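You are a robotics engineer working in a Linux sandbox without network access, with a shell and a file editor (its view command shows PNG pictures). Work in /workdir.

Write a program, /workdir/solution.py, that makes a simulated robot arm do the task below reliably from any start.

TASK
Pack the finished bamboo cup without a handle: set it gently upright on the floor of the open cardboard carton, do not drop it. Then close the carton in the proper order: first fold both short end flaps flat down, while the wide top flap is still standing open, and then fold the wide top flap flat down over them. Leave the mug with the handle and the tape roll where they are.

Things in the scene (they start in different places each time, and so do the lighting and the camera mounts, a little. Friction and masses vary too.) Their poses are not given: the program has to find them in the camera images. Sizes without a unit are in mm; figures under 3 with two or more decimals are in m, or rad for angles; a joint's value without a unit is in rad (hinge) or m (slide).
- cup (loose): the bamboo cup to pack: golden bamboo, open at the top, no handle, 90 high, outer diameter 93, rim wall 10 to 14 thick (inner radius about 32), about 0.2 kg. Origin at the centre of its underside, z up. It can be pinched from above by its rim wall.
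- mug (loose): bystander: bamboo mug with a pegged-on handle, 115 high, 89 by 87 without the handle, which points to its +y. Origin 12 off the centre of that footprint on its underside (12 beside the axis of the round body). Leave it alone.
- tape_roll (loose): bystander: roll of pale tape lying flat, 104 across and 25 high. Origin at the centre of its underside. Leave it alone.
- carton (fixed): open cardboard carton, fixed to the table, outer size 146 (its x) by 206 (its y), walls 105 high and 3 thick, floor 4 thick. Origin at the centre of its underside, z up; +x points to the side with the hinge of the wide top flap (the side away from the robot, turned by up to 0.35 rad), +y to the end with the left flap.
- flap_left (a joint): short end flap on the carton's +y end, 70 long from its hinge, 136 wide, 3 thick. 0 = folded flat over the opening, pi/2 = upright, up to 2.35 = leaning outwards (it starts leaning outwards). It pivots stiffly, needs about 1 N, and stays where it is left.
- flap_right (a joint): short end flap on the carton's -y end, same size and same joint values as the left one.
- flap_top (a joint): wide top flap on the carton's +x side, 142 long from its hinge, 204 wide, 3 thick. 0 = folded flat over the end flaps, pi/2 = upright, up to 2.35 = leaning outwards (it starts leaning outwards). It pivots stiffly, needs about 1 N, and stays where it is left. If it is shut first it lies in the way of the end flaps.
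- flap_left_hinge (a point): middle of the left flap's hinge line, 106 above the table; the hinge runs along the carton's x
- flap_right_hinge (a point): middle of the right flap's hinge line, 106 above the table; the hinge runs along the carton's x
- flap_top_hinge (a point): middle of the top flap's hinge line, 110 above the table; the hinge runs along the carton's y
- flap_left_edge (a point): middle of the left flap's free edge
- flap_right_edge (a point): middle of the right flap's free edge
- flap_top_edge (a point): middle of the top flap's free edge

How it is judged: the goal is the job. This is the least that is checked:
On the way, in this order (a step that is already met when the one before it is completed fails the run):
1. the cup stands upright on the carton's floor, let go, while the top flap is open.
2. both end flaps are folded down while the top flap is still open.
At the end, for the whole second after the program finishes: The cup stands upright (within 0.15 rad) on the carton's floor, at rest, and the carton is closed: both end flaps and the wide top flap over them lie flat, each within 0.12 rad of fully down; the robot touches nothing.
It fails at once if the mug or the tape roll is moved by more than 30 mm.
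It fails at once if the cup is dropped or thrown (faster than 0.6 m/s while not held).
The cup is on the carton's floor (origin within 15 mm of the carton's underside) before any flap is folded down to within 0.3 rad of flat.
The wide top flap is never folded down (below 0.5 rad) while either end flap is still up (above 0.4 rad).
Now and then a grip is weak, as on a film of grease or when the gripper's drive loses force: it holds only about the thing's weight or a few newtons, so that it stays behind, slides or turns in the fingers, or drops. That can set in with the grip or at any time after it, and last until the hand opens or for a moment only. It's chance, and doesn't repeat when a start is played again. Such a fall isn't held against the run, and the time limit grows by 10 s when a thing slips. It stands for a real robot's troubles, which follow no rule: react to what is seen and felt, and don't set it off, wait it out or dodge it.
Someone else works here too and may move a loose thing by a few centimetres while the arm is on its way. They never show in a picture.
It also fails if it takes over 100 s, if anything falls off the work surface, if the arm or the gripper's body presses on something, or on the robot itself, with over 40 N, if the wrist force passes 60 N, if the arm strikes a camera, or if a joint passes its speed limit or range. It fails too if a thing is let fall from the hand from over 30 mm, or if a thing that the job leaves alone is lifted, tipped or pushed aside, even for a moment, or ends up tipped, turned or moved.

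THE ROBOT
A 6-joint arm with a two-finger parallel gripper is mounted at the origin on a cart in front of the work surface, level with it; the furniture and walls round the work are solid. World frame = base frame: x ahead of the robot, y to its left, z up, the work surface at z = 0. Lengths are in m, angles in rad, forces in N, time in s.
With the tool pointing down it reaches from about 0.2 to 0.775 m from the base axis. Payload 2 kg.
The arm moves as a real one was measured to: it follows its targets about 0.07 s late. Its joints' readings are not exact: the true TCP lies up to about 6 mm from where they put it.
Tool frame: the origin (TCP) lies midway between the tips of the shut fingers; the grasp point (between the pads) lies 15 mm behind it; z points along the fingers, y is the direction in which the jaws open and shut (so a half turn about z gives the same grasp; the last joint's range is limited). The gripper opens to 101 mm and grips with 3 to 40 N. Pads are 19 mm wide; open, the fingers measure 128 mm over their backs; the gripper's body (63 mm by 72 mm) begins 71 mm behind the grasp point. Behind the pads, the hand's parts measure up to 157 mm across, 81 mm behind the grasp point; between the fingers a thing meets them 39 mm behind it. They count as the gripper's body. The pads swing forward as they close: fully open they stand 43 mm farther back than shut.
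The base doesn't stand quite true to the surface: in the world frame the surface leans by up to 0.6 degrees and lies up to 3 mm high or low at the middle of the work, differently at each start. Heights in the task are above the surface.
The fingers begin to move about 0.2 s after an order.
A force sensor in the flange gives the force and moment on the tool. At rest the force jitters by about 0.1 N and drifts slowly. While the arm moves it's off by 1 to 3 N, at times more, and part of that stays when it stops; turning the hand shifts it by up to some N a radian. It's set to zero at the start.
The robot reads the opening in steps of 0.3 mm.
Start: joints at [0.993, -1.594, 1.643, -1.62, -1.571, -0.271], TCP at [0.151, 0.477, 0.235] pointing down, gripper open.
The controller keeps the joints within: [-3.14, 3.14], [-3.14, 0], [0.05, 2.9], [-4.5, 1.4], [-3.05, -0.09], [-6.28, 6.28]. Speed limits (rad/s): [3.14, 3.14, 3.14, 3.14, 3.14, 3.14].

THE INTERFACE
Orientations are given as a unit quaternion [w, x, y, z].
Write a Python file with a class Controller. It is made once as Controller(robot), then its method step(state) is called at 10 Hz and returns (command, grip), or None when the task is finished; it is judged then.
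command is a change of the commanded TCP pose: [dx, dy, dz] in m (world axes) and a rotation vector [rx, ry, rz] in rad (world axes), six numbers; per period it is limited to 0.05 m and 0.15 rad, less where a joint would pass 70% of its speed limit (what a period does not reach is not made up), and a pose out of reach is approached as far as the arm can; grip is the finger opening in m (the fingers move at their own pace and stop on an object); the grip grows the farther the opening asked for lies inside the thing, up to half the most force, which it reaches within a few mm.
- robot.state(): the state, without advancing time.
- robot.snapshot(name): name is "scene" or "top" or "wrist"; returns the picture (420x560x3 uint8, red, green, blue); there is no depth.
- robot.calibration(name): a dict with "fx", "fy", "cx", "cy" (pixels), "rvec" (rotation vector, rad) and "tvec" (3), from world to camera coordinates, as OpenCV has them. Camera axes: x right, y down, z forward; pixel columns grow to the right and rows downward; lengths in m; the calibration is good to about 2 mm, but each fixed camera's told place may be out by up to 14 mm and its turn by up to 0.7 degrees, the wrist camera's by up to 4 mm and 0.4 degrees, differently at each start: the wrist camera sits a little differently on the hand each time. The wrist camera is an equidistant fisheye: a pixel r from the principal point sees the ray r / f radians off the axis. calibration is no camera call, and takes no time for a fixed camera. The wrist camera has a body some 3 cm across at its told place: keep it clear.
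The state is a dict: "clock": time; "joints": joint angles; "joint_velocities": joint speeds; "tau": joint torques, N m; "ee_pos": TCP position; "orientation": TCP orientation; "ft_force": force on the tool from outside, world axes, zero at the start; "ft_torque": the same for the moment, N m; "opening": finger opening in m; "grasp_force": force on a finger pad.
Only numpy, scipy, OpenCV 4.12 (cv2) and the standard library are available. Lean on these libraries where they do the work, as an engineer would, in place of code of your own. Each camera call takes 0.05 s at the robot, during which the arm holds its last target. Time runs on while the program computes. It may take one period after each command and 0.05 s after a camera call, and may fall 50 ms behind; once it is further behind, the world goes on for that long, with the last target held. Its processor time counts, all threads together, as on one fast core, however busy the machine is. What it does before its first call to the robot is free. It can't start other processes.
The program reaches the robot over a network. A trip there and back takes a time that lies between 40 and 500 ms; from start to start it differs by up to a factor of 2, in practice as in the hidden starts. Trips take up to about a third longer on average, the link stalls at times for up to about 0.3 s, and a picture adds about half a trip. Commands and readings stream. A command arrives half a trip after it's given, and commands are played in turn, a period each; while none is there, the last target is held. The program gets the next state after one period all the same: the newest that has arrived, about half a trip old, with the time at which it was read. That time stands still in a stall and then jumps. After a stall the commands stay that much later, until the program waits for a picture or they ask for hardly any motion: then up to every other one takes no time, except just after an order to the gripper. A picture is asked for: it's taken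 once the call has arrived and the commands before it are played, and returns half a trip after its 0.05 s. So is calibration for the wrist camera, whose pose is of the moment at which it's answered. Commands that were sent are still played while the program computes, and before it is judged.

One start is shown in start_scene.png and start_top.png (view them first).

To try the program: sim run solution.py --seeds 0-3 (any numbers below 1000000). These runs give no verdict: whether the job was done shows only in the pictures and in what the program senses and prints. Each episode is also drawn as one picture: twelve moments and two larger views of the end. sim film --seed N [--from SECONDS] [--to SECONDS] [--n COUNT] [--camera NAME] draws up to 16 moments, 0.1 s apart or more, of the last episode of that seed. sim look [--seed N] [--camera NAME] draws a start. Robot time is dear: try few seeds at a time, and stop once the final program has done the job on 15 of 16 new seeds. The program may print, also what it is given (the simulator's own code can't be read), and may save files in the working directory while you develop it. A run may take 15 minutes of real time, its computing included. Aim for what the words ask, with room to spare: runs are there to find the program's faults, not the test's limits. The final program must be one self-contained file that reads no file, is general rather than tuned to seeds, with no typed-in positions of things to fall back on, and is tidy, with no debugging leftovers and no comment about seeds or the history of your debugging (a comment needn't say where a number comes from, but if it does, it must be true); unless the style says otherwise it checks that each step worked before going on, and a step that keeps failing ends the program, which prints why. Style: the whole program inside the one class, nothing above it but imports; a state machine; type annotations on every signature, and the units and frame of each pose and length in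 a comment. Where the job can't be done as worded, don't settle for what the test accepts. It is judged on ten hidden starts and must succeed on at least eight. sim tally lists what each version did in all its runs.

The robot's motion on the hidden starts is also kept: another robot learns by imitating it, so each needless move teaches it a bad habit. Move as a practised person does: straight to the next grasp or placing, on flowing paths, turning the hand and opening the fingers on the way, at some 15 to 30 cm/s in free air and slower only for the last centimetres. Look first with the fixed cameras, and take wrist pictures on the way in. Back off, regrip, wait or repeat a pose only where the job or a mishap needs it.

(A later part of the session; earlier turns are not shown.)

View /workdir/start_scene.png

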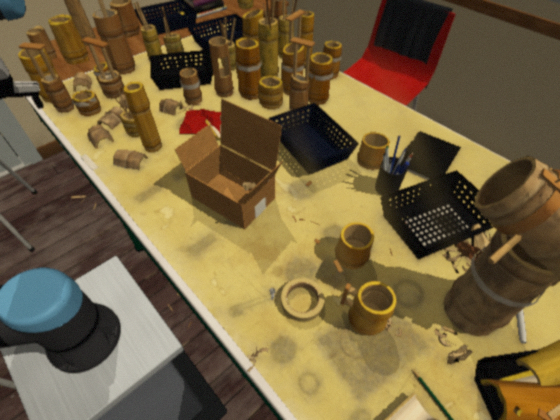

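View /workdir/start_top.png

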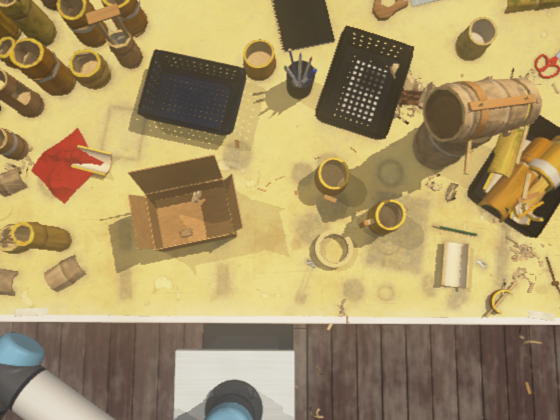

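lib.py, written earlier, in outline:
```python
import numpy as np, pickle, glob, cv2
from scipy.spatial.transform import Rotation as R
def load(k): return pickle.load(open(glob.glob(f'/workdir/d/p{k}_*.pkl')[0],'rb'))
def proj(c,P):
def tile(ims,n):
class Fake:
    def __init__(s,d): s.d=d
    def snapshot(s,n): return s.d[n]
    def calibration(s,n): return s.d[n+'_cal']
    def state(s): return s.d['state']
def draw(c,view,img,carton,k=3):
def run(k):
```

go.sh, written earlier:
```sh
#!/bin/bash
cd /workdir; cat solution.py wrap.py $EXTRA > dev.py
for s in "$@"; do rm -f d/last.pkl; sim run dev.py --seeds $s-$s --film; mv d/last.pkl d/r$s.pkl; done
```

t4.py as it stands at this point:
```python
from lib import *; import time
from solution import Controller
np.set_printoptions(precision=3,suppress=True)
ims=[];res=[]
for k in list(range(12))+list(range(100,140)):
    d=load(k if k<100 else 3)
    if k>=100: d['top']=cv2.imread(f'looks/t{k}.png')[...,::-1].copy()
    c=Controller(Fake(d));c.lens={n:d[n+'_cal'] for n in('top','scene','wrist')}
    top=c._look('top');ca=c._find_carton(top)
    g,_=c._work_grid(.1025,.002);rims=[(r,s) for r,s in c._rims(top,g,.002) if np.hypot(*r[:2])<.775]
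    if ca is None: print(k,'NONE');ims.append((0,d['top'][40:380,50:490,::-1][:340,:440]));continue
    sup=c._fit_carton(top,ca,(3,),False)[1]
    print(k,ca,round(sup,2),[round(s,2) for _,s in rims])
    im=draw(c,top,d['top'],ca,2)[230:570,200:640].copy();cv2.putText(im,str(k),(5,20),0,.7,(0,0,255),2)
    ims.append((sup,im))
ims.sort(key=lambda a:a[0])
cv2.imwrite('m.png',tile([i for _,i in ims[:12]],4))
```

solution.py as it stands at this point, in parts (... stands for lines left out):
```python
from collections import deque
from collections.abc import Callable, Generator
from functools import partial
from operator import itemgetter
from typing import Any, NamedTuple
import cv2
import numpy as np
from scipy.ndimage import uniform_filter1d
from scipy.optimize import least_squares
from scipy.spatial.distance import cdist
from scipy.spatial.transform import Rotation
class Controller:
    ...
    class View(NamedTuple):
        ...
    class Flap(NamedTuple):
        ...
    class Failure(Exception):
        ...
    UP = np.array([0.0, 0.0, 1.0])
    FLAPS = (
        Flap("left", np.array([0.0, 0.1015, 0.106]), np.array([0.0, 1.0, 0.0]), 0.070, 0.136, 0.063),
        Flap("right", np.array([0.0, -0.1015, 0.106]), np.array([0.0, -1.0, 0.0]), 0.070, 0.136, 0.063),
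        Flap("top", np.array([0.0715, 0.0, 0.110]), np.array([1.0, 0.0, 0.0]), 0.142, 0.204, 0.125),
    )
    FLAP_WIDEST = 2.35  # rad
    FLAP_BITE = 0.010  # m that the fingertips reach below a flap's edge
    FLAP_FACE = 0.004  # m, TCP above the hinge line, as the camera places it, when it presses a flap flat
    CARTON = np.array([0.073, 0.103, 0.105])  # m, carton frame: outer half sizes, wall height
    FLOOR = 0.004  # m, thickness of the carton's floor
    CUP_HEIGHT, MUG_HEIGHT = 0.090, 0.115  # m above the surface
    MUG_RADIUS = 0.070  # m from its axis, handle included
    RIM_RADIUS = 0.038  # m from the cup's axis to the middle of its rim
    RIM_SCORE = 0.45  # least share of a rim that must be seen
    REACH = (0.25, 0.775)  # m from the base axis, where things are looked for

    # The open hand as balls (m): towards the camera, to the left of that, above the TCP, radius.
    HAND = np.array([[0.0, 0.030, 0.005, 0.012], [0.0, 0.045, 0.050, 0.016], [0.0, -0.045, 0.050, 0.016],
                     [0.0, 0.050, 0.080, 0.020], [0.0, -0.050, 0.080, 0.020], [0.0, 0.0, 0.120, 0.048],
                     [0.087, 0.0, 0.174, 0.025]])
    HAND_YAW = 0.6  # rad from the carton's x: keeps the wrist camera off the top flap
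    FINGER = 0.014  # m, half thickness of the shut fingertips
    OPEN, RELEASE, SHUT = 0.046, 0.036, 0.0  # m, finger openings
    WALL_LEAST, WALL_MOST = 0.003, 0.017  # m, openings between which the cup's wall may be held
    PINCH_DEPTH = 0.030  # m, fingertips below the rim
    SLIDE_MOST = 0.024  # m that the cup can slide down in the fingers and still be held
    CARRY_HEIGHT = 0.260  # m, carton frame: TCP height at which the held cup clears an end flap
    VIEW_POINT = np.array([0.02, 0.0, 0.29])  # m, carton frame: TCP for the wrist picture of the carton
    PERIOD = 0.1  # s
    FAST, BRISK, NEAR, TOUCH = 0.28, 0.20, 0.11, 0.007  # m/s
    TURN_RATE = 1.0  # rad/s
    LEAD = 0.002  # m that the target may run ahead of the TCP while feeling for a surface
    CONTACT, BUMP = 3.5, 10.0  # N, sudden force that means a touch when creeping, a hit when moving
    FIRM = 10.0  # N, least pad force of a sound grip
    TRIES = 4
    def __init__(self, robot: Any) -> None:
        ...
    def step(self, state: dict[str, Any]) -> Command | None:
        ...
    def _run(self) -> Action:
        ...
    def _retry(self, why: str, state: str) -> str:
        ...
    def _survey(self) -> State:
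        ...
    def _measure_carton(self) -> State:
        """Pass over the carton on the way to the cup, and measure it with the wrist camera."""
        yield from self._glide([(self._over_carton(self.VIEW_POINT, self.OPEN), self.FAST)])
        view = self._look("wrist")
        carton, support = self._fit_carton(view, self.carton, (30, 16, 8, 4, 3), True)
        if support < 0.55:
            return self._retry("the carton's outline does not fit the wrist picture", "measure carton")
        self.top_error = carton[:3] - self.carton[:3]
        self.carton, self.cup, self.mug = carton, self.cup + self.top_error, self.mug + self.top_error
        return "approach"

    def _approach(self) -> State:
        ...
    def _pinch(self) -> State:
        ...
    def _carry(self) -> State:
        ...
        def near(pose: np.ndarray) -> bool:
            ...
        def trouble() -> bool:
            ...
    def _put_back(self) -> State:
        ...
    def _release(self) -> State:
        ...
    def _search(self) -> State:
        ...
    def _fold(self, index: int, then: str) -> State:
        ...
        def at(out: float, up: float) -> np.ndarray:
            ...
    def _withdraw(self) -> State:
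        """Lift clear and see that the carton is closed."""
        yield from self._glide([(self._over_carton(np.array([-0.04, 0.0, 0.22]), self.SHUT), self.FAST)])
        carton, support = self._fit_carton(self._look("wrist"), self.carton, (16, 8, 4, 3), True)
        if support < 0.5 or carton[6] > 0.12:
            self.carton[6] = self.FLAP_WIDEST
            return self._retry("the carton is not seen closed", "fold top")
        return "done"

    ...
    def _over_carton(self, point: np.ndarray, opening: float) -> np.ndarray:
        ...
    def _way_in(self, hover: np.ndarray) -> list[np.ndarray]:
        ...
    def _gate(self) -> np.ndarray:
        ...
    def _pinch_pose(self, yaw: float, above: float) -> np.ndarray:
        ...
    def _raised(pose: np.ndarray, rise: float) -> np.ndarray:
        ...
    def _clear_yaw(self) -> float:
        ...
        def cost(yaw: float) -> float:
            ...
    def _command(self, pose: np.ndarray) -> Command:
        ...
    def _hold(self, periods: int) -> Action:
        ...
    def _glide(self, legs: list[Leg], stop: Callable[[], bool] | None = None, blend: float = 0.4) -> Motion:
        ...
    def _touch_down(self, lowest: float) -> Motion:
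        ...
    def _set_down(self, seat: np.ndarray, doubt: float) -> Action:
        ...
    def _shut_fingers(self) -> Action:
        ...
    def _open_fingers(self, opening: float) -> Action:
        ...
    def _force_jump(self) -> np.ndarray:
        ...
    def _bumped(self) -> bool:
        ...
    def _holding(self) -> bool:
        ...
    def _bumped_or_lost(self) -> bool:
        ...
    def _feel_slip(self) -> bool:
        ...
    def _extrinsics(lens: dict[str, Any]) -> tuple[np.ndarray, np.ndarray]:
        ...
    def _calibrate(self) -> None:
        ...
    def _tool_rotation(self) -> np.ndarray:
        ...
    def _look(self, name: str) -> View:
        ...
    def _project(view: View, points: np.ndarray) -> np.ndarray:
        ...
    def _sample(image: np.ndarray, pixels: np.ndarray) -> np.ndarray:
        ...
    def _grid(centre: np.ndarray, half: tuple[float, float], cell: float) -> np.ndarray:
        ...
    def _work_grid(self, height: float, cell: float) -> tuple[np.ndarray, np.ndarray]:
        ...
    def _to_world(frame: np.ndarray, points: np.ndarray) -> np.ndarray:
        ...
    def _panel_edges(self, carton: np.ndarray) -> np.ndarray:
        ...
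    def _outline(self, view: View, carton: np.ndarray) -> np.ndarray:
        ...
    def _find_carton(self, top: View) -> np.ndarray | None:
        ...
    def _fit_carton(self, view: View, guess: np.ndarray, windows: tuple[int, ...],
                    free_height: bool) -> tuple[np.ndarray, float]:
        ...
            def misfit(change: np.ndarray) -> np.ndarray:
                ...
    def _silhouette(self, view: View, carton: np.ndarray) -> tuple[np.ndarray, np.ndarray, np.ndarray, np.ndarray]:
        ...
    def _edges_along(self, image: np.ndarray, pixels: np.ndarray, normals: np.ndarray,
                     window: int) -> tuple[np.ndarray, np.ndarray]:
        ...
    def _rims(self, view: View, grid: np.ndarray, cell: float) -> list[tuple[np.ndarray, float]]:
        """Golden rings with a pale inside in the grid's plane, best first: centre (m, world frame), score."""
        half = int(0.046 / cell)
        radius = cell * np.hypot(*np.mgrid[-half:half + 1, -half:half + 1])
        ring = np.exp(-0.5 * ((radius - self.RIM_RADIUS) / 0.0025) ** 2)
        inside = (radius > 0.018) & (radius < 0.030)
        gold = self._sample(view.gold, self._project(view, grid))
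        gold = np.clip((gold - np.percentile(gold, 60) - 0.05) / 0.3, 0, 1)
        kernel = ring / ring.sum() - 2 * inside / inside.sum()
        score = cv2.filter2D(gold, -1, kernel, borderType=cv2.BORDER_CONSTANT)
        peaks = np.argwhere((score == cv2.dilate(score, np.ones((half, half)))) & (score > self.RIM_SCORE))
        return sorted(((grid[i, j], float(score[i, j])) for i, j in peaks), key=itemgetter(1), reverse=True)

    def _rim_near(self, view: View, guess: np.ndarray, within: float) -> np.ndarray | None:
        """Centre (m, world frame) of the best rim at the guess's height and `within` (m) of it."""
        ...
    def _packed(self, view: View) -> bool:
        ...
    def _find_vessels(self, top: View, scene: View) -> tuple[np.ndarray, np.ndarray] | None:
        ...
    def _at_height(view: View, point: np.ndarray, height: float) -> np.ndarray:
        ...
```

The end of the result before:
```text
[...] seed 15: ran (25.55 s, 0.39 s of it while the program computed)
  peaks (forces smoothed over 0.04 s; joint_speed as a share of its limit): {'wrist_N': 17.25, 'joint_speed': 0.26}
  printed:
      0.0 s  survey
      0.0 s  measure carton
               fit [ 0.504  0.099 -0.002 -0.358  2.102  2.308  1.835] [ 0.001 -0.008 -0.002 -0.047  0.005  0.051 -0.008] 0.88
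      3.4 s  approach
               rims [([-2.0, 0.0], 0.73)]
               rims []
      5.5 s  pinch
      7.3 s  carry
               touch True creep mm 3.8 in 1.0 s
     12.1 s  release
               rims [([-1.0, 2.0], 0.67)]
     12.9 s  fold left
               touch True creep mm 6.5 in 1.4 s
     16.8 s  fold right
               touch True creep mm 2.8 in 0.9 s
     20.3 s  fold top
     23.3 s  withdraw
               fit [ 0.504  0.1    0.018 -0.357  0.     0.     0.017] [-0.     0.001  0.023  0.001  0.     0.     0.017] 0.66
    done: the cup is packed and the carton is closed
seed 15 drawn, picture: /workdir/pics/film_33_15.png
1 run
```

```bash
cd /workdir; python3 - <<'E'
from lib import *
from solution import Controller
ims=[]
for k in (101,103,115,117,119,131,137,139):
    d=load(0); d['scene']=cv2.imread(f'looks/s{k}.png')[...,::-1].copy()
    c=Controller(Fake(d));c.lens={n:d[n+'_cal'] for n in('top','scene','wrist')}
    v=c._look('scene');sl=np.s_[180:360,250:450]
    g=v.gold[sl];g=np.clip((g-np.percentile(g,60))*300+60,0,255).astype('u1')
    ims.append(cv2.resize(np.hstack([d['scene'][sl][...,::-1],cv2.cvtColor(g,8)]),None,fx=2.2,fy=2.2,interpolation=cv2.INTER_CUBIC))
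cv2.imwrite('m.png',tile(ims,2))
E
```

View /workdir/m.png

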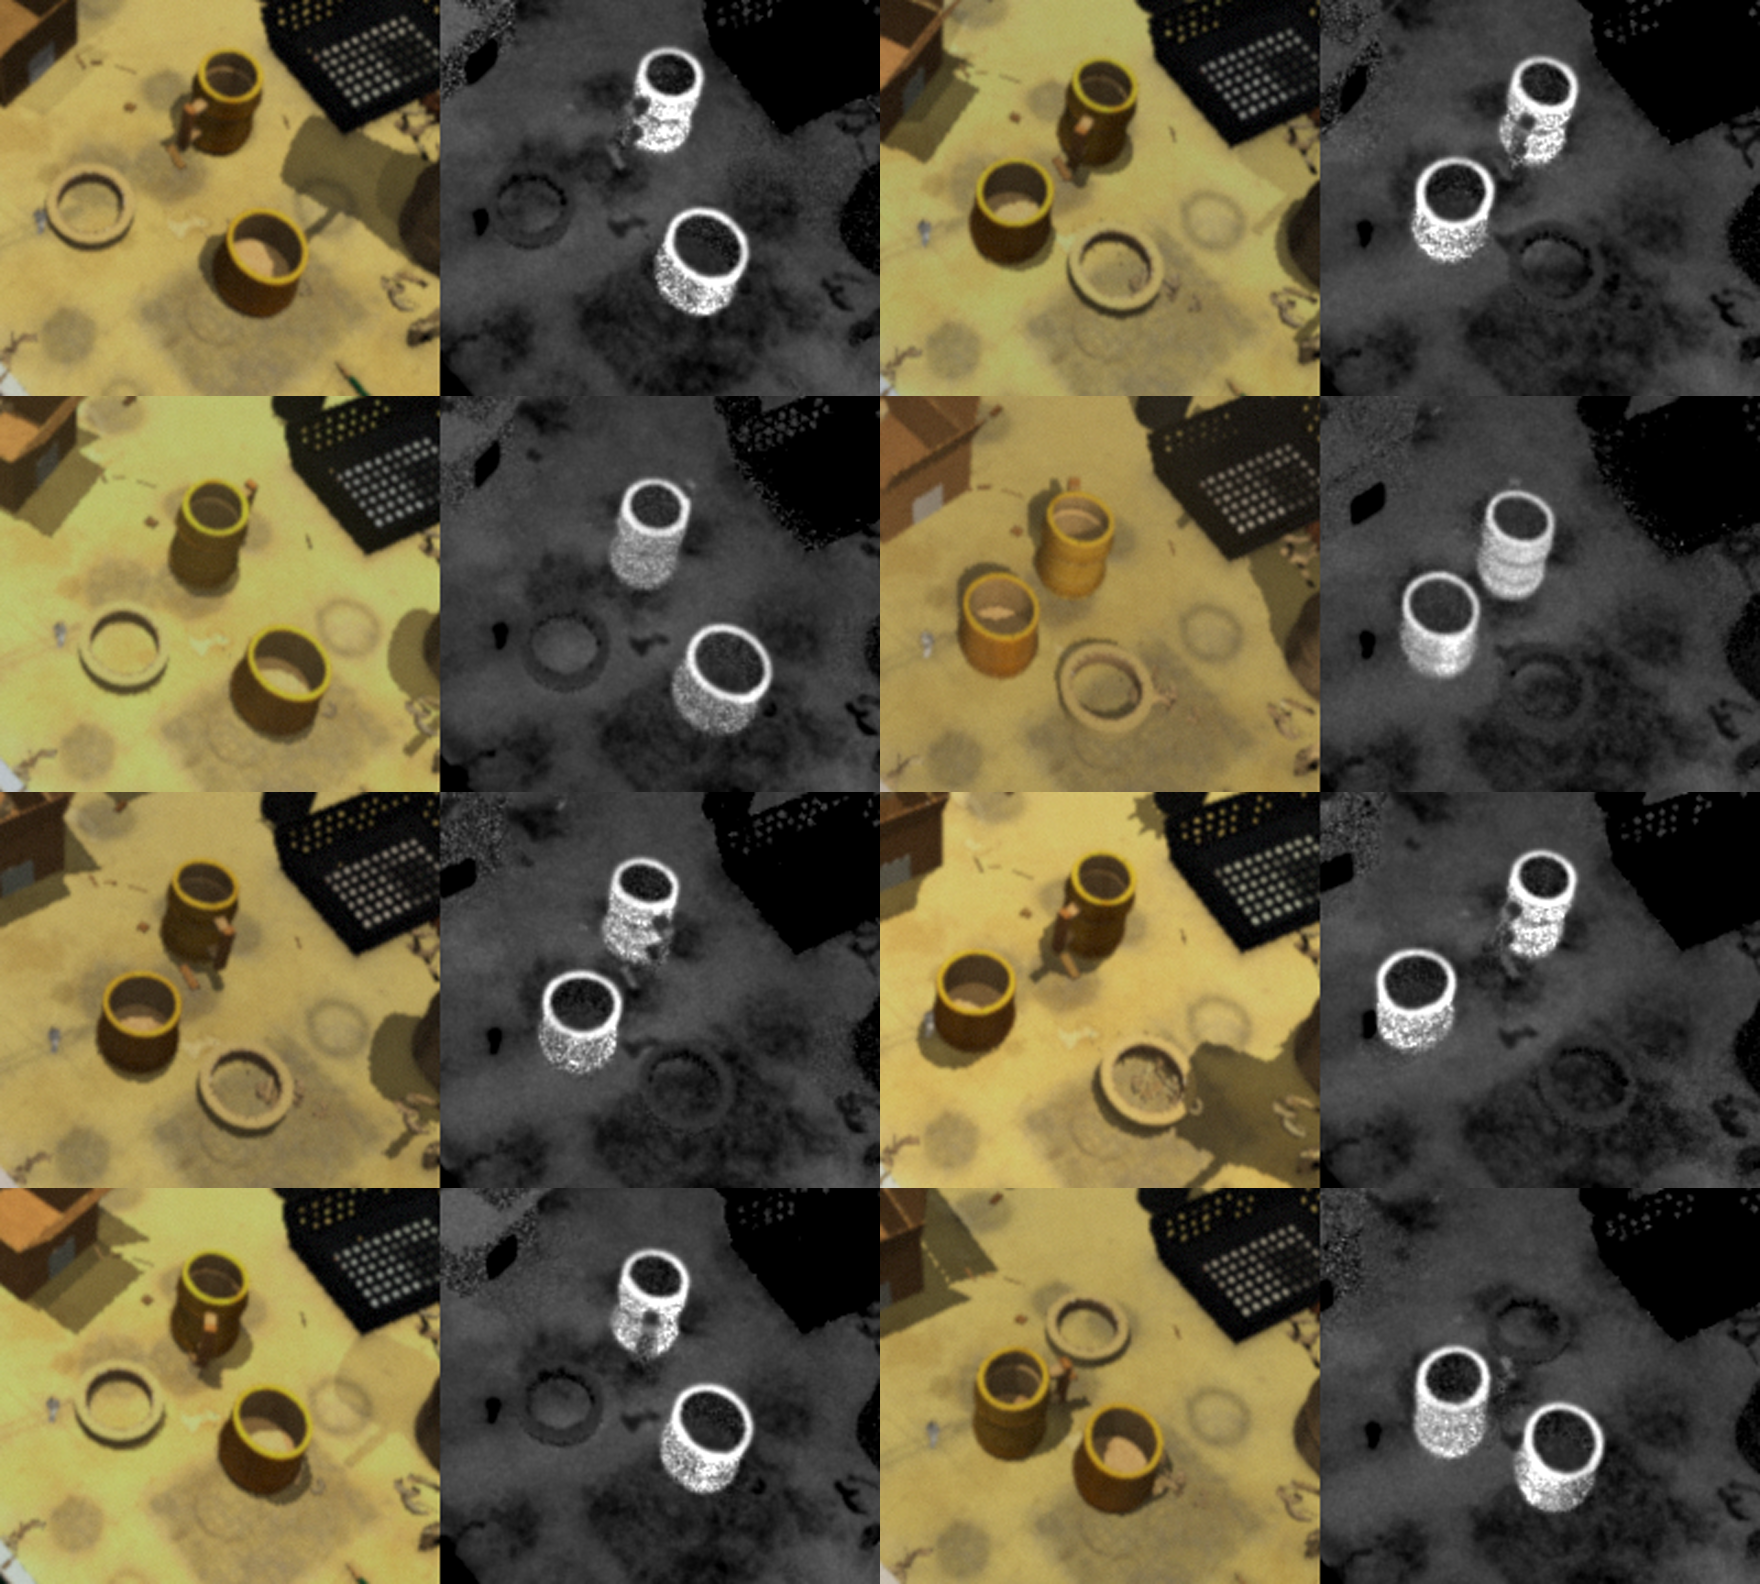

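```bash
cd /workdir; python3 - <<'E'
s=open('solution.py').read()
def rep(a,b):
    global s
    assert s.count(a)==1,(a,s.count(a)); s=s.replace(a,b)
a=s.index("        ring = np.exp(");b=s.index("        peaks = np.argwhere")
s=s[:a]+'''        gold = self._sample(view.gold, self._project(view, grid))
        gold = np.clip((gold - np.percentile(gold, 60) - 0.05) / 0.3, 0, 1)
        score = np.zeros_like(gold)
        for size in (self.RIM_RADIUS, self.MUG_RIM_RADIUS):
            ring = np.exp(-0.5 * ((radius - size) / 0.0025) ** 2)
            inside = (radius > size - 0.022) & (radius < size - 0.010)
            kernel = ring / ring.sum() - 2 * inside / inside.sum()
            score = np.maximum(score, cv2.filter2D(gold, -1, kernel, borderType=cv2.BORDER_CONSTANT))
'''+s[b:]
rep("    RIM_SCORE =","    MUG_RIM_RADIUS = 0.034  # m, the same for the mug\n    RIM_SCORE =")
rep("RIM_SCORE = 0.45","RIM_SCORE = 0.5")
rep('''        if support < 0.5 or carton[6] > 0.12:
''','''        lifted = carton[2] - self.carton[2] + self.FLAPS[2].length * np.sin(carton[6])  # m, free edge, seen less felt
        if support < 0.5 or lifted > 0.018:
''')
open('solution.py','w').write(s)
E
python3 - <<'E'
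from lib import *
from solution import Controller
o=[];t=[]
for k in range(100,140):
    d=load(0); d['scene']=cv2.imread(f'looks/s{k}.png')[...,::-1].copy();d['top']=cv2.imread(f'looks/t{k}.png')[...,::-1].copy()
    c=Controller(Fake(d));c.lens={n:d[n+'_cal'] for n in('top','scene','wrist')};c.RIM_SCORE=.3
    g,_=c._work_grid(.1025,.002)
    for n,l in (('scene',o),('top',t)): l.append(([s for p,s in c._rims(c._look(n),g,.002) if np.hypot(*p[:2])<.775]+[0,0,0])[:3])
for l in (o,t): print(np.min(l,0).round(2),np.max(l,0).round(2))
for k in (0,2,3,4,5,6,7,8,9,10,11,12,13,14,15):
    c,V=views(k);c.RIM_SCORE=.25;W=[v for v in V if v[0]=='wrist'];c.carton=W[-1][4]
    v=c._find_vessels(V[0][1],V[1][1])
    f=lambda w,p:[round(s,2) for _,s in c._rims(w[1],c._grid(p,(.116,.116),.001),.001)]
    e,s=c._fit_carton(W[-1][1],c.carton,(16,8,4,3),True)
    print(k,v[0].round(2),'hover',f(W[1],W[1][5]),'empty carton',f(W[0],c.carton[:3]+[0,0,.094]),'packed',f(W[-2],c.carton[:3]+[0,0,.094]),'lifted %.1f'%(1e3*(e[2]-c.carton[2]+.142*np.sin(e[6]))))
E
awk 'length>120{print FILENAME": "FNR}' solution.py; EXTRA=f7.py ./go.sh 15
```

```text
[0.89 0.78 0.  ] [0.96 0.93 0.4 ]
[0.71 0.63 0.  ] [0.88 0.86 0.  ]
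0 [ 0.61 -0.23  0.09] hover [0.7] empty carton [] packed [0.65] lifted 7.9
2 [ 0.6  -0.24  0.09] hover [0.87, 0.28, 0.27] empty carton [] packed [0.73] lifted 7.4
3 [ 0.5  -0.41  0.09] hover [0.73, 0.25] empty carton [] packed [0.72] lifted 8.5
4 [ 0.43 -0.25  0.09] hover [0.73] empty carton [] packed [0.71] lifted 4.6
5 [ 0.58 -0.23  0.09] hover [0.79] empty carton [] packed [0.73] lifted 6.4
6 [ 0.61 -0.27  0.09] hover [0.74] empty carton [] packed [0.65] lifted 11.1
7 [ 0.49 -0.4   0.09] hover [0.7] empty carton [] packed [] lifted 138.6
8 [ 0.58 -0.26  0.09] hover [0.74] empty carton [] packed [0.65] lifted 9.5
9 [ 0.46 -0.23  0.09] hover [0.7] empty carton [] packed [0.66] lifted 9.4
10 [ 0.59 -0.23  0.09] hover [0.75] empty carton [] packed [0.7] lifted 6.4
11 [ 0.49 -0.41  0.09] hover [0.77] empty carton [] packed [0.71] lifted 8.3
12 [ 0.43 -0.25  0.09] hover [0.78, 0.26, 0.25] empty carton [] packed [0.72] lifted 10.8
13 [ 0.43 -0.22  0.09] hover [0.68] empty carton [] packed [] lifted 137.4
14 [ 0.6  -0.23  0.09] hover [0.72] empty carton [] packed [0.77] lifted 9.8
15 [ 0.6  -0.23  0.09] hover [0.73] empty carton [] packed [0.64] lifted 25.0
seed 15: ran (31.24 s, 0.53 s of it while the program computed)
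  peaks (forces smoothed over 0.04 s; joint_speed as a share of its limit): {'wrist_N': 26.1, 'joint_speed': 0.28}
  printed:
      0.0 s  survey
      0.0 s  measure carton
               fit [ 0.504  0.1   -0.003 -0.361  2.099  2.728  1.839] [ 0.001 -0.007 -0.003 -0.05   0.002  0.471 -0.004] 0.87
      3.4 s  approach
               rims [([-2.0, 0.0], 0.73)]
               rims []
      5.6 s  pinch
      7.4 s  carry
               touch True creep mm 3.8 in 1.0 s
     12.2 s  release
               rims [([-1.0, 2.0], 0.65)]
     13.0 s  fold left
               touch True creep mm 5.5 in 1.3 s
     16.8 s  fold right
               touch True creep mm 2.8 in 0.9 s
     20.4 s  fold top
     23.4 s  withdraw
               fit [ 0.506  0.1    0.005 -0.35   0.     0.     0.17 ] [ 0.002 -0.     0.009  0.011  0.     0.     0.17 ] 0.93
             the carton is not seen closed
     24.3 s  fold top
               touch True creep mm 2.2 in 0.9 s
     28.9 s  withdraw
               fit [ 0.506  0.1    0.007 -0.352  0.     0.    -0.004] [ 0.002  0.001  0.012  0.009  0.     0.    -0.004] 0.95
    done: the cup is packed and the carton is closed
seed 15 drawn, picture: /workdir/pics/film_34_15.png
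1 run
```

```bash
cd /workdir; python3 - <<'E'
s=open('solution.py').read()
a="        self.top_error = carton[:3]"
s=s.replace(a,"        carton[4:] = np.clip(carton[4:], self.carton[4:], self.FLAP_WIDEST)  # the wider reading is the safer\n"+a)
open('solution.py','w').write(s)
E
sim run solution.py --seeds 200-203 --film | grep -vE "^ +[0-9.]+ s  (survey|measure|fold|pinch|release|withdraw)"
```

```text
seed 200: ran (25.89 s, 0.33 s of it while the program computed)
  peaks (forces smoothed over 0.04 s; joint_speed as a share of its limit): {'wrist_N': 18.38, 'joint_speed': 0.26}
  printed:
      3.4 s  approach
      7.3 s  carry
    done: the cup is packed and the carton is closed
seed 201: ran (25.63 s, 0.43 s of it while the program computed)
  peaks (forces smoothed over 0.04 s; joint_speed as a share of its limit): {'wrist_N': 19.18, 'joint_speed': 0.28}
  printed:
      3.7 s  approach
      7.9 s  carry
    done: the cup is packed and the carton is closed
seed 202: ran (26.08 s, 0.53 s of it while the program computed)
  peaks (forces smoothed over 0.04 s; joint_speed as a share of its limit): {'wrist_N': 19.38, 'joint_speed': 0.32}
  printed:
      3.3 s  approach
      8.0 s  carry
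    done: the cup is packed and the carton is closed
seed 203: ran (26.65 s, 0.33 s of it while the program computed)
  peaks (forces smoothed over 0.04 s; joint_speed as a share of its limit): {'wrist_N': 20.55, 'joint_speed': 0.29}; upsets: ['cup was moved 23 mm at 5.1 s']
  printed:
      3.2 s  approach
      7.7 s  carry
    done: the cup is packed and the carton is closed
seed 200 drawn, picture: /workdir/pics/film_38_200.png
seed 201 drawn, picture: /workdir/pics/film_38_201.png
seed 202 drawn, picture: /workdir/pics/film_38_202.png
seed 203 drawn, picture: /workdir/pics/film_38_203.png
4 run
```

View /workdir/pics/film_38_202.png

```bash
cd /workdir; sim film --seed 203 --from 11 --to 24 --n 16 --camera scene
```

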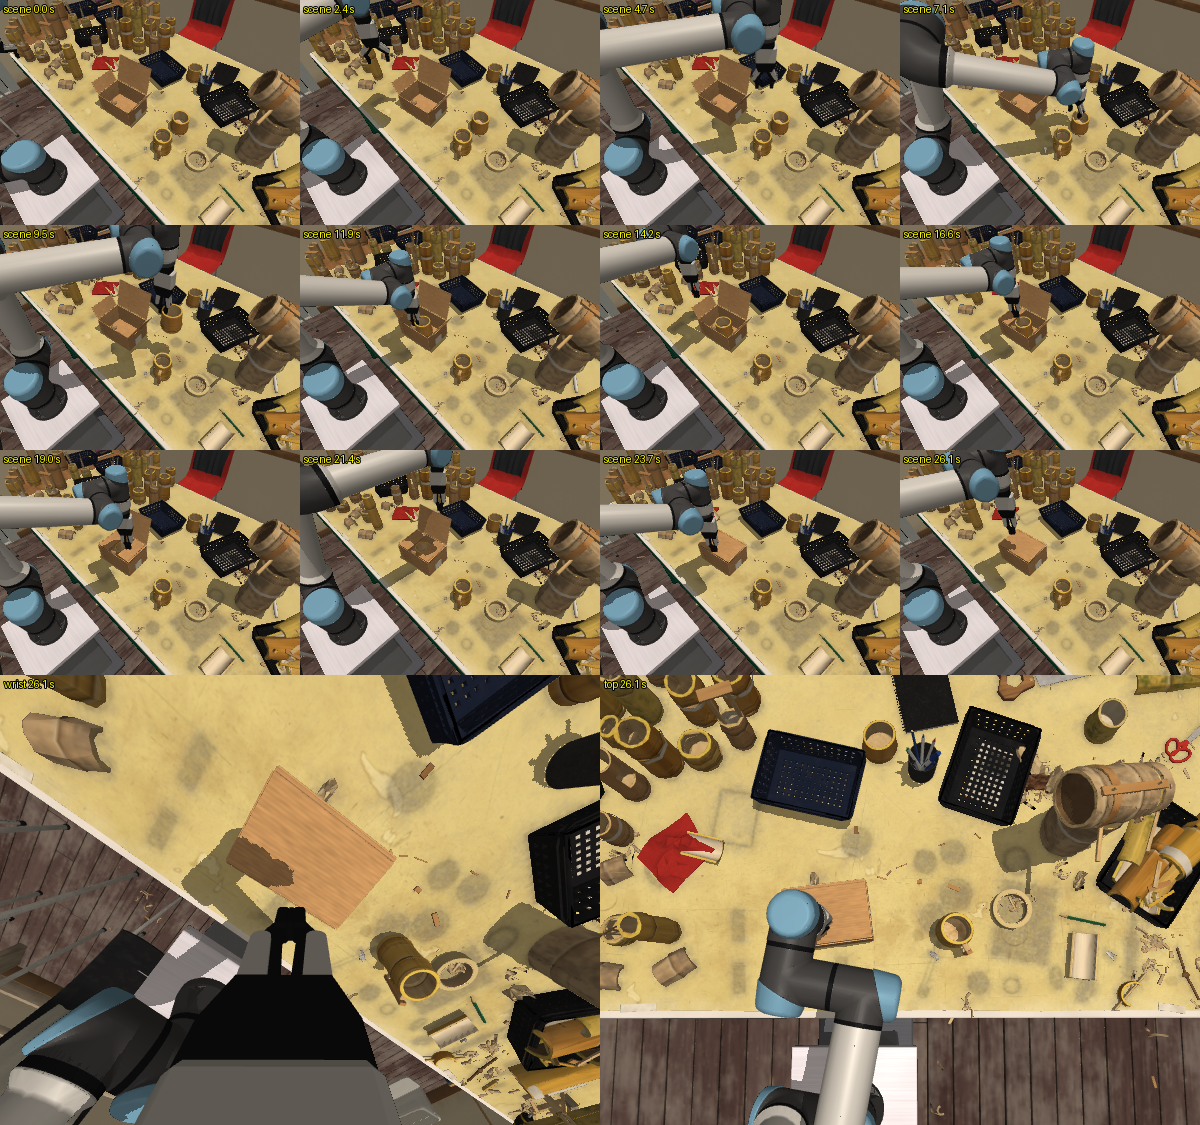

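```text
picture: /workdir/pics/part_3_203.png
```

```bash
cd /workdir; for r in 204-207 208-211 212-215; do sim run solution.py --seeds $r --film | grep -vE "^ +[0-9.]+ s  (survey|measure|fold|pinch|release|withdraw)|printed"; done
```

```text
seed 204: ran (25.62 s, 0.42 s of it while the program computed)
  peaks (forces smoothed over 0.04 s; joint_speed as a share of its limit): {'wrist_N': 22.0, 'joint_speed': 0.26}
      3.3 s  approach
      7.4 s  carry
    done: the cup is packed and the carton is closed
seed 205: ran (25.91 s, 0.39 s of it while the program computed)
  peaks (forces smoothed over 0.04 s; joint_speed as a share of its limit): {'wrist_N': 17.1, 'joint_speed': 0.27}; upsets: ['cup was moved 21 mm at 5.2 s']
      3.7 s  approach
      7.5 s  carry
    done: the cup is packed and the carton is closed
seed 206: ran (25.53 s, 0.14 s of it while the program computed)
  peaks (forces smoothed over 0.04 s; joint_speed as a share of its limit): {'wrist_N': 22.24, 'joint_speed': 0.27}; upsets: ['cup was moved 22 mm at 5.0 s']
      3.3 s  approach
      7.4 s  carry
    done: the cup is packed and the carton is closed
seed 207: ran (28.53 s, 0.29 s of it while the program computed)
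  peaks (forces smoothed over 0.04 s; joint_speed as a share of its limit): {'wrist_N': 25.75, 'joint_speed': 0.25}; upsets: ['cup was moved 16 mm at 4.6 s']
      3.4 s  approach
      7.4 s  carry
    done: the cup is packed and the carton is closed
seed 204 drawn, picture: /workdir/pics/film_42_204.png
seed 205 drawn, picture: /workdir/pics/film_42_205.png
seed 206 drawn, picture: /workdir/pics/film_42_206.png
seed 207 drawn, picture: /workdir/pics/film_42_207.png
4 run
seed 208: ran (26.89 s, 0.59 s of it while the program computed)
  peaks (forces smoothed over 0.04 s; joint_speed as a share of its limit): {'wrist_N': 15.44, 'joint_speed': 0.29}
      3.5 s  approach
      7.9 s  carry
    done: the cup is packed and the carton is closed
seed 209: ran (26.12 s, 0.39 s of it while the program computed)
  peaks (forces smoothed over 0.04 s; joint_speed as a share of its limit): {'wrist_N': 17.5, 'joint_speed': 0.26}
      3.4 s  approach
      7.2 s  carry
    done: the cup is packed and the carton is closed
seed 210: ran (26.68 s, 0.14 s of it while the program computed)
  peaks (forces smoothed over 0.04 s; joint_speed as a share of its limit): {'wrist_N': 17.74, 'joint_speed': 0.26}; upsets: ['cup was moved 23 mm at 5.1 s']
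      3.4 s  approach
      7.4 s  carry
    done: the cup is packed and the carton is closed
seed 211: ran (26.15 s, 0.23 s of it while the program computed)
  peaks (forces smoothed over 0.04 s; joint_speed as a share of its limit): {'wrist_N': 22.92, 'joint_speed': 0.25}; upsets: ['cup was moved 22 mm at 4.9 s']
      3.3 s  approach
      7.4 s  carry
    done: the cup is packed and the carton is closed
seed 208 drawn, picture: /workdir/pics/film_46_208.png
seed 209 drawn, picture: /workdir/pics/film_46_209.png
seed 210 drawn, picture: /workdir/pics/film_46_210.png
seed 211 drawn, picture: /workdir/pics/film_46_211.png
4 run
seed 212: ran (26.48 s, 0.17 s of it while the program computed)
  peaks (forces smoothed over 0.04 s; joint_speed as a share of its limit): {'wrist_N': 22.97, 'joint_speed': 0.27}
      3.2 s  approach
      6.8 s  carry
    done: the cup is packed and the carton is closed
seed 213: ran (27.24 s, 0.13 s of it while the program computed)
  peaks (forces smoothed over 0.04 s; joint_speed as a share of its limit): {'wrist_N': 22.65, 'joint_speed': 0.27}
      3.1 s  approach
      7.6 s  carry
    done: the cup is packed and the carton is closed
seed 214: ran (26.24 s, 0.12 s of it while the program computed)
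  peaks (forces smoothed over 0.04 s; joint_speed as a share of its limit): {'wrist_N': 26.52, 'joint_speed': 0.24}; upsets: ['cup was moved 24 mm at 4.5 s']
      3.1 s  approach
      7.1 s  carry
    done: the cup is packed and the carton is closed
seed 215: ran (27.31 s, 0.32 s of it while the program computed)
  peaks (forces smoothed over 0.04 s; joint_speed as a share of its limit): {'wrist_N': 23.88, 'joint_speed': 0.28}; upsets: ['cup was moved 25 mm at 5.3 s']
      3.6 s  approach
      8.0 s  carry
    done: the cup is packed and the carton is closed
seed 212 drawn, picture: /workdir/pics/film_50_212.png
seed 213 drawn, picture: /workdir/pics/film_50_213.png
seed 214 drawn, picture: /workdir/pics/film_50_214.png
seed 215 drawn, picture: /workdir/pics/film_50_215.png
4 run
```

```bash
cd /workdir; python3 - <<'E'
from lib import *
ims=[]
for k in range(200,216):
    f=cv2.imread(glob.glob(f'pics/film_*_{k}.png')[0])
    cells=[f[r*225+45:r*225+205,c*300+80:c*300+240] for r,c in ((0,0),(1,2),(2,1),(2,3))]
    im=cv2.resize(np.hstack(cells),None,fx=1.5,fy=1.5,interpolation=cv2.INTER_CUBIC);cv2.putText(im,str(k),(3,230),0,.7,(0,0,255),2);ims.append(im)
cv2.imwrite('m.png',tile(ims,2))
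E
sim tally | tail -8; grep -nE "seed|debug|dbg|open\(" solution.py; awk 'length>120' solution.py | wc -l; wc -l solution.py
```

View /workdir/m.png

```text
version 9, dev.py: 1 runs, on seeds 11; peak wrist force 17 N, highest fall 26 mm, largest shift of a thing to be left alone 0 mm
version 10, dev.py: 1 runs, on seeds 12; peak wrist force 22 N, highest fall 42 mm, largest shift of a thing to be left alone 0 mm
version 11, dev.py: 1 runs, on seeds 13; peak wrist force 3 N, highest fall 94 mm, largest shift of a thing to be left alone 0 mm
version 12, dev.py: 1 runs, on seeds 7; peak wrist force 3 N, highest fall 145 mm, largest shift of a thing to be left alone 139 mm
version 13, dev.py: 1 runs, on seeds 14; peak wrist force 19 N, highest fall 136 mm, largest shift of a thing to be left alone 0 mm
version 14, dev.py: 1 runs, on seeds 15; peak wrist force 17 N, highest fall 0 mm, largest shift of a thing to be left alone 0 mm
version 15, dev.py: 1 runs, on seeds 15; peak wrist force 26 N, highest fall 0 mm, largest shift of a thing to be left alone 0 mm
version 16, solution.py as it stands: 16 runs, on seeds 200-215; peak wrist force 26 N, highest fall 0 mm, largest shift of a thing to be left alone 0 mm
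0
640 solution.py
```

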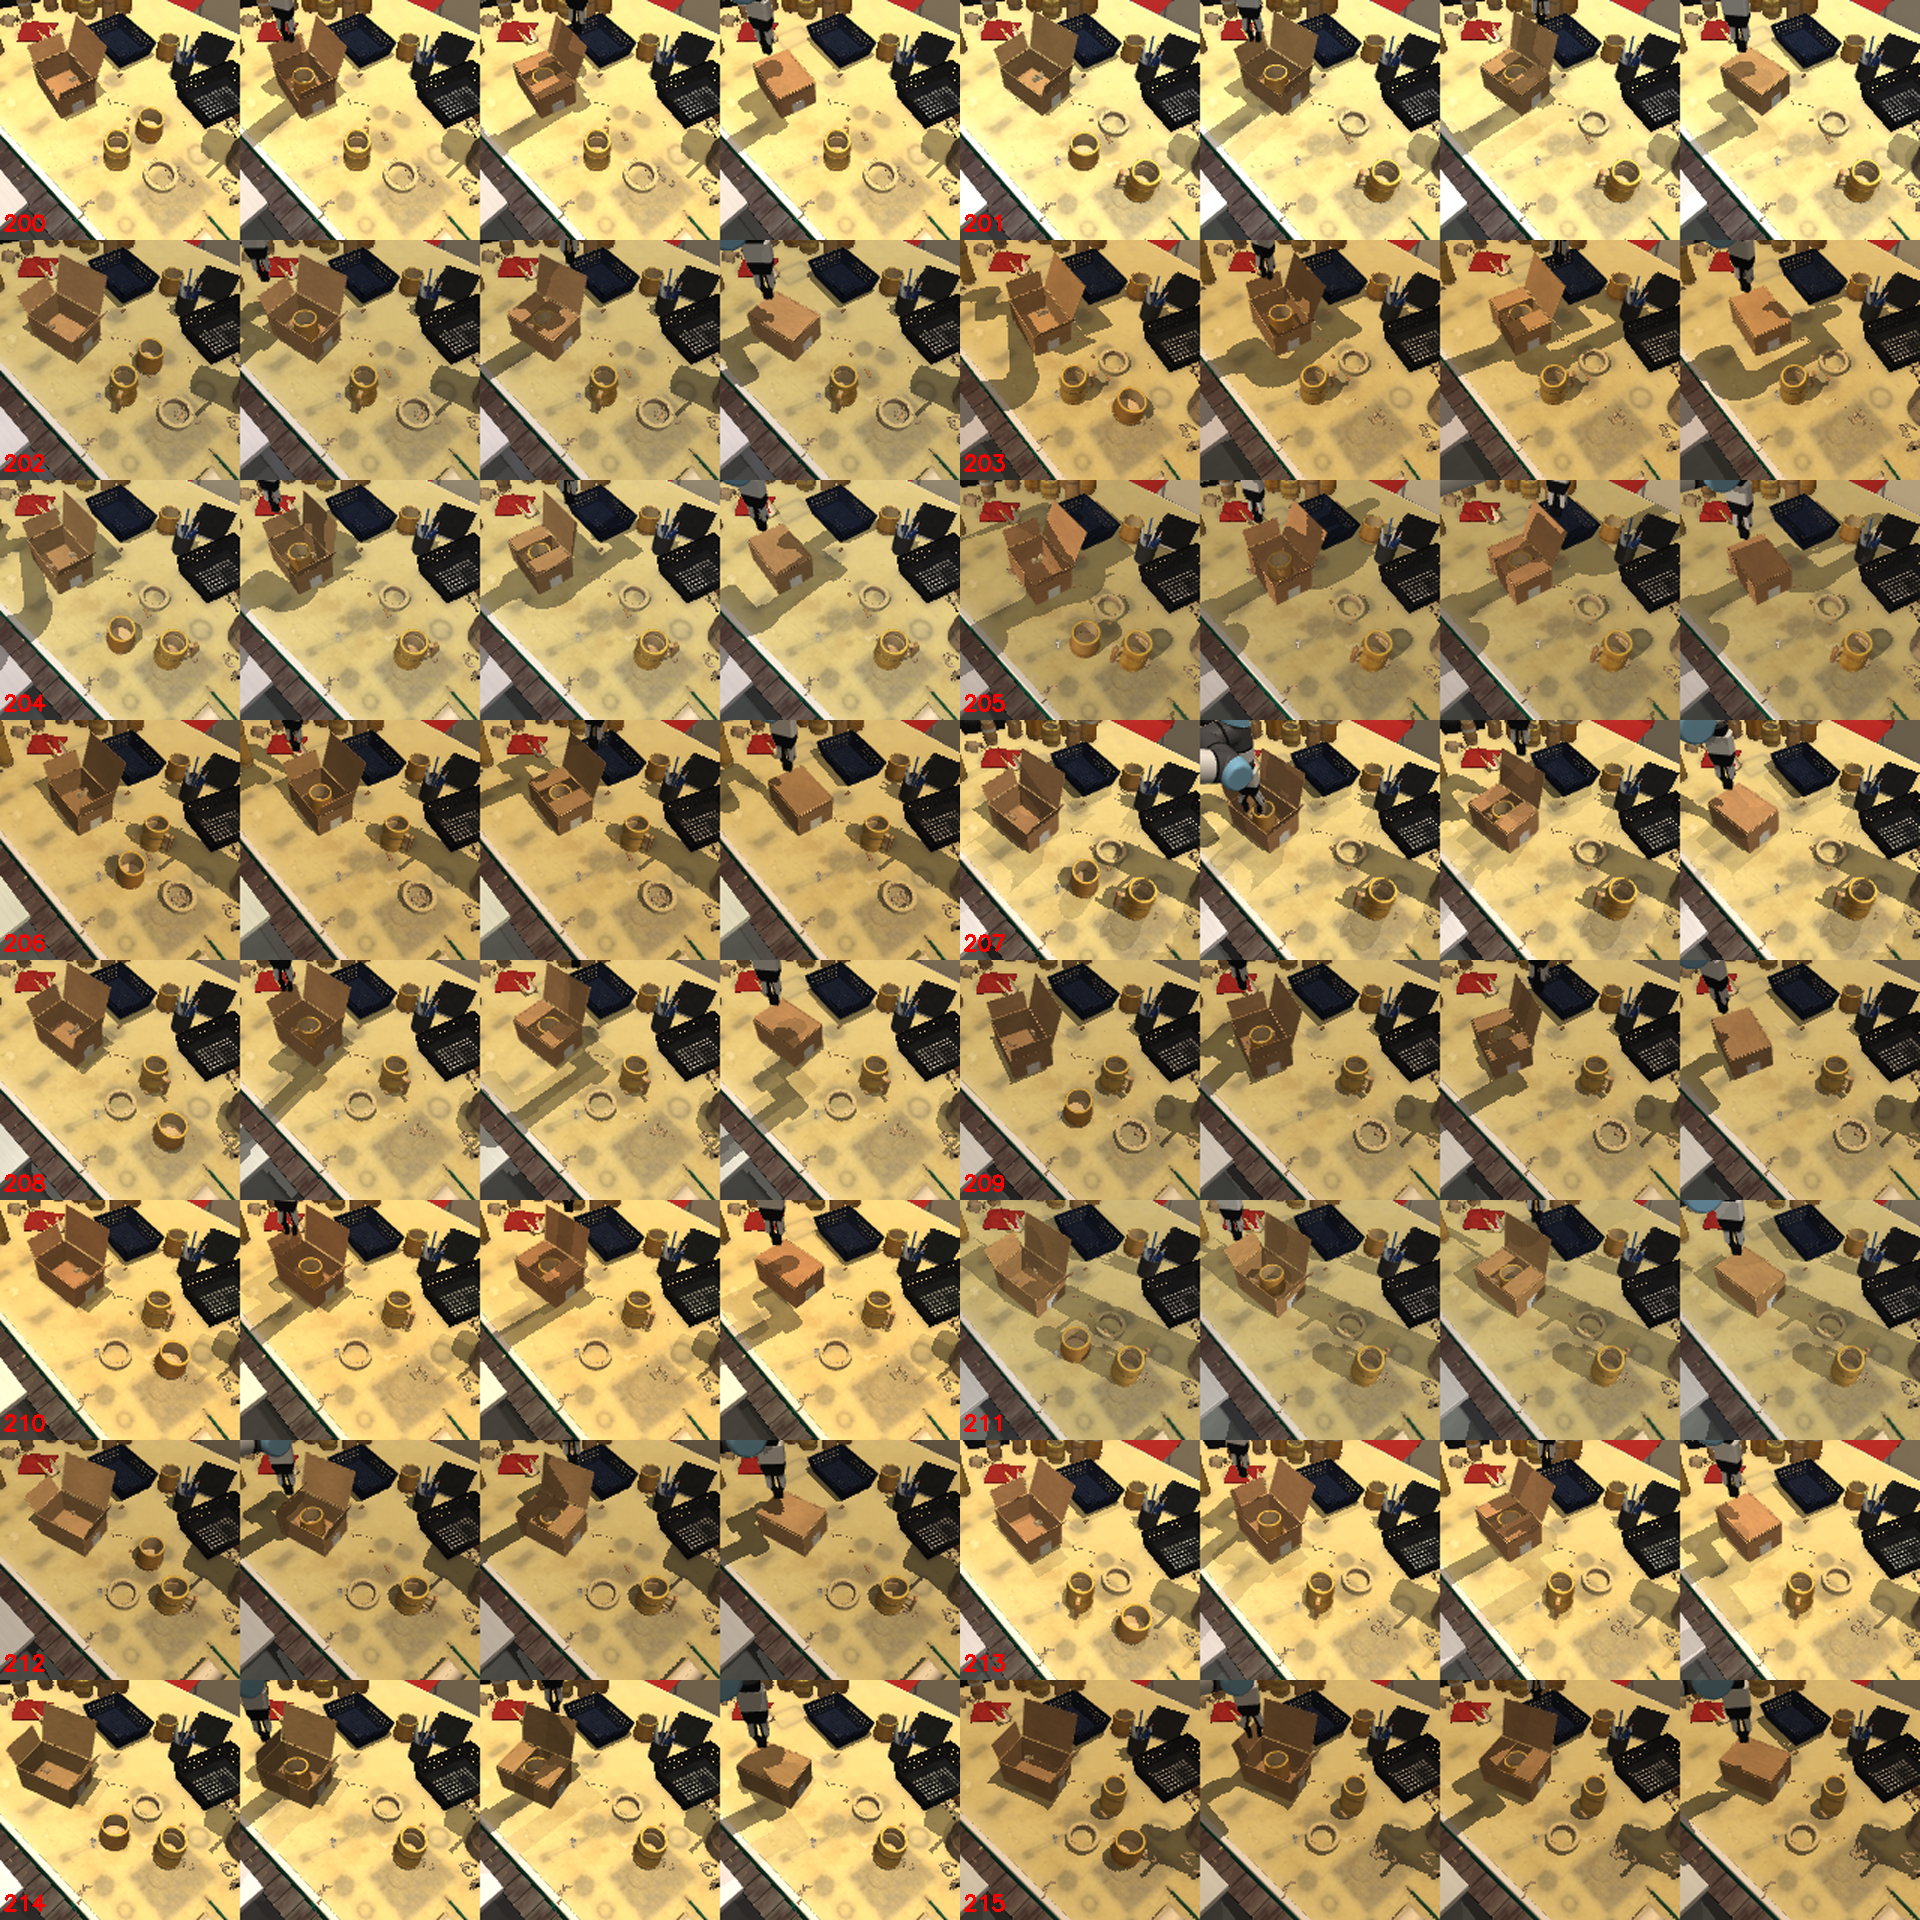

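```bash
cd /workdir; sim tally; sim film --seed 207 --from 7.5 --to 15.5 --n 16 --camera wrist | awk '{print $2}' | xargs -I{} cp {} m.png
```

View /workdir/m.png

```text
versions 1-4: 15 runs
version 5, dev.py: 4 runs, on seeds 0,2-4; peak wrist force 34 N, highest fall 0 mm, largest shift of a thing to be left alone 0 mm
version 6, dev.py: 6 runs, on seeds 4-9; peak wrist force 32 N, highest fall 0 mm, largest shift of a thing to be left alone 0 mm
version 7, dev.py: 1 runs, on seeds 4; peak wrist force 20 N, highest fall 0 mm, largest shift of a thing to be left alone 0 mm
version 8, dev.py: 1 runs, on seeds 10; peak wrist force 17 N, highest fall 2 mm, largest shift of a thing to be left alone 0 mm
version 9, dev.py: 1 runs, on seeds 11; peak wrist force 17 N, highest fall 26 mm, largest shift of a thing to be left alone 0 mm
version 10, dev.py: 1 runs, on seeds 12; peak wrist force 22 N, highest fall 42 mm, largest shift of a thing to be left alone 0 mm
version 11, dev.py: 1 runs, on seeds 13; peak wrist force 3 N, highest fall 94 mm, largest shift of a thing to be left alone 0 mm
version 12, dev.py: 1 runs, on seeds 7; peak wrist force 3 N, highest fall 145 mm, largest shift of a thing to be left alone 139 mm
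version 13, dev.py: 1 runs, on seeds 14; peak wrist force 19 N, highest fall 136 mm, largest shift of a thing to be left alone 0 mm
version 14, dev.py: 1 runs, on seeds 15; peak wrist force 17 N, highest fall 0 mm, largest shift of a thing to be left alone 0 mm
version 15, dev.py: 1 runs, on seeds 15; peak wrist force 26 N, highest fall 0 mm, largest shift of a thing to be left alone 0 mm
version 16, solution.py as it stands: 16 runs, on seeds 200-215; peak wrist force 26 N, highest fall 0 mm, largest shift of a thing to be left alone 0 mm
```

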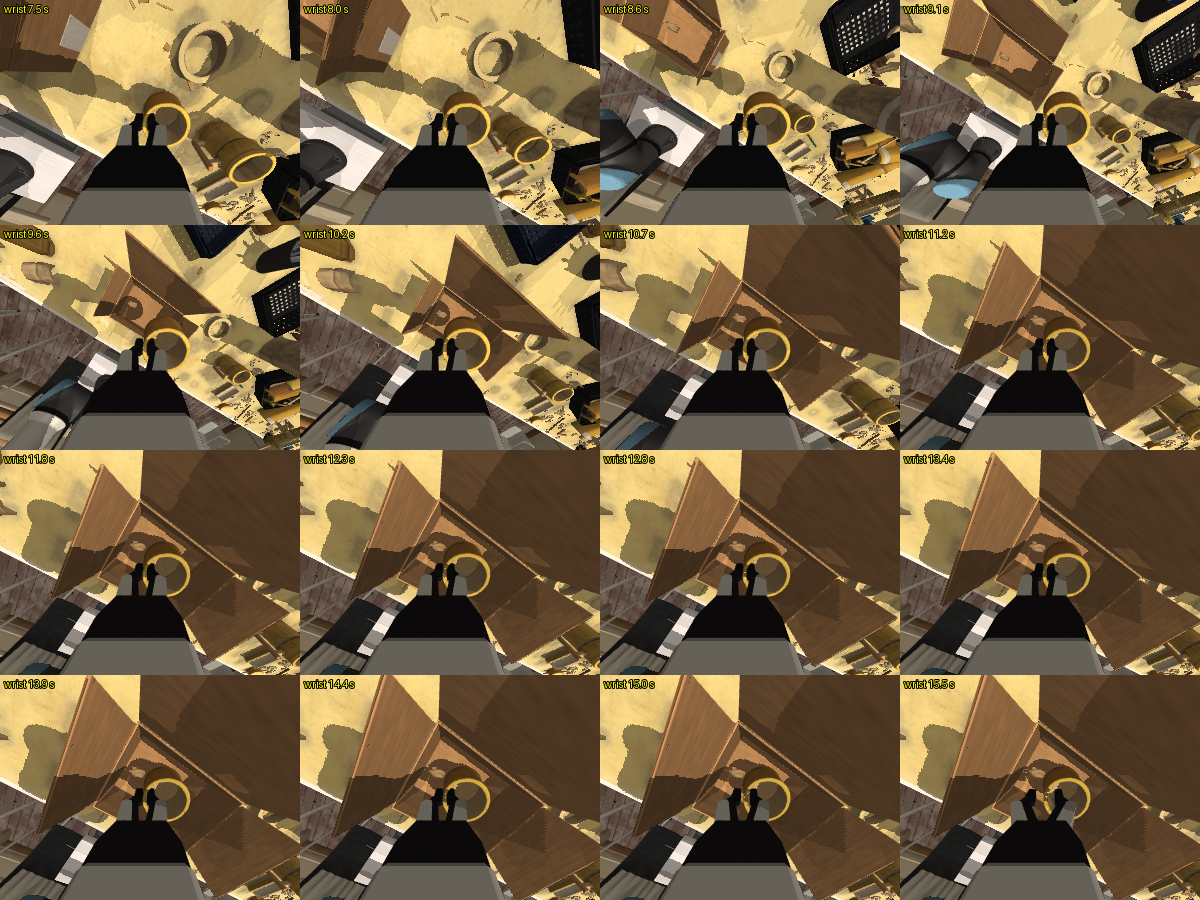

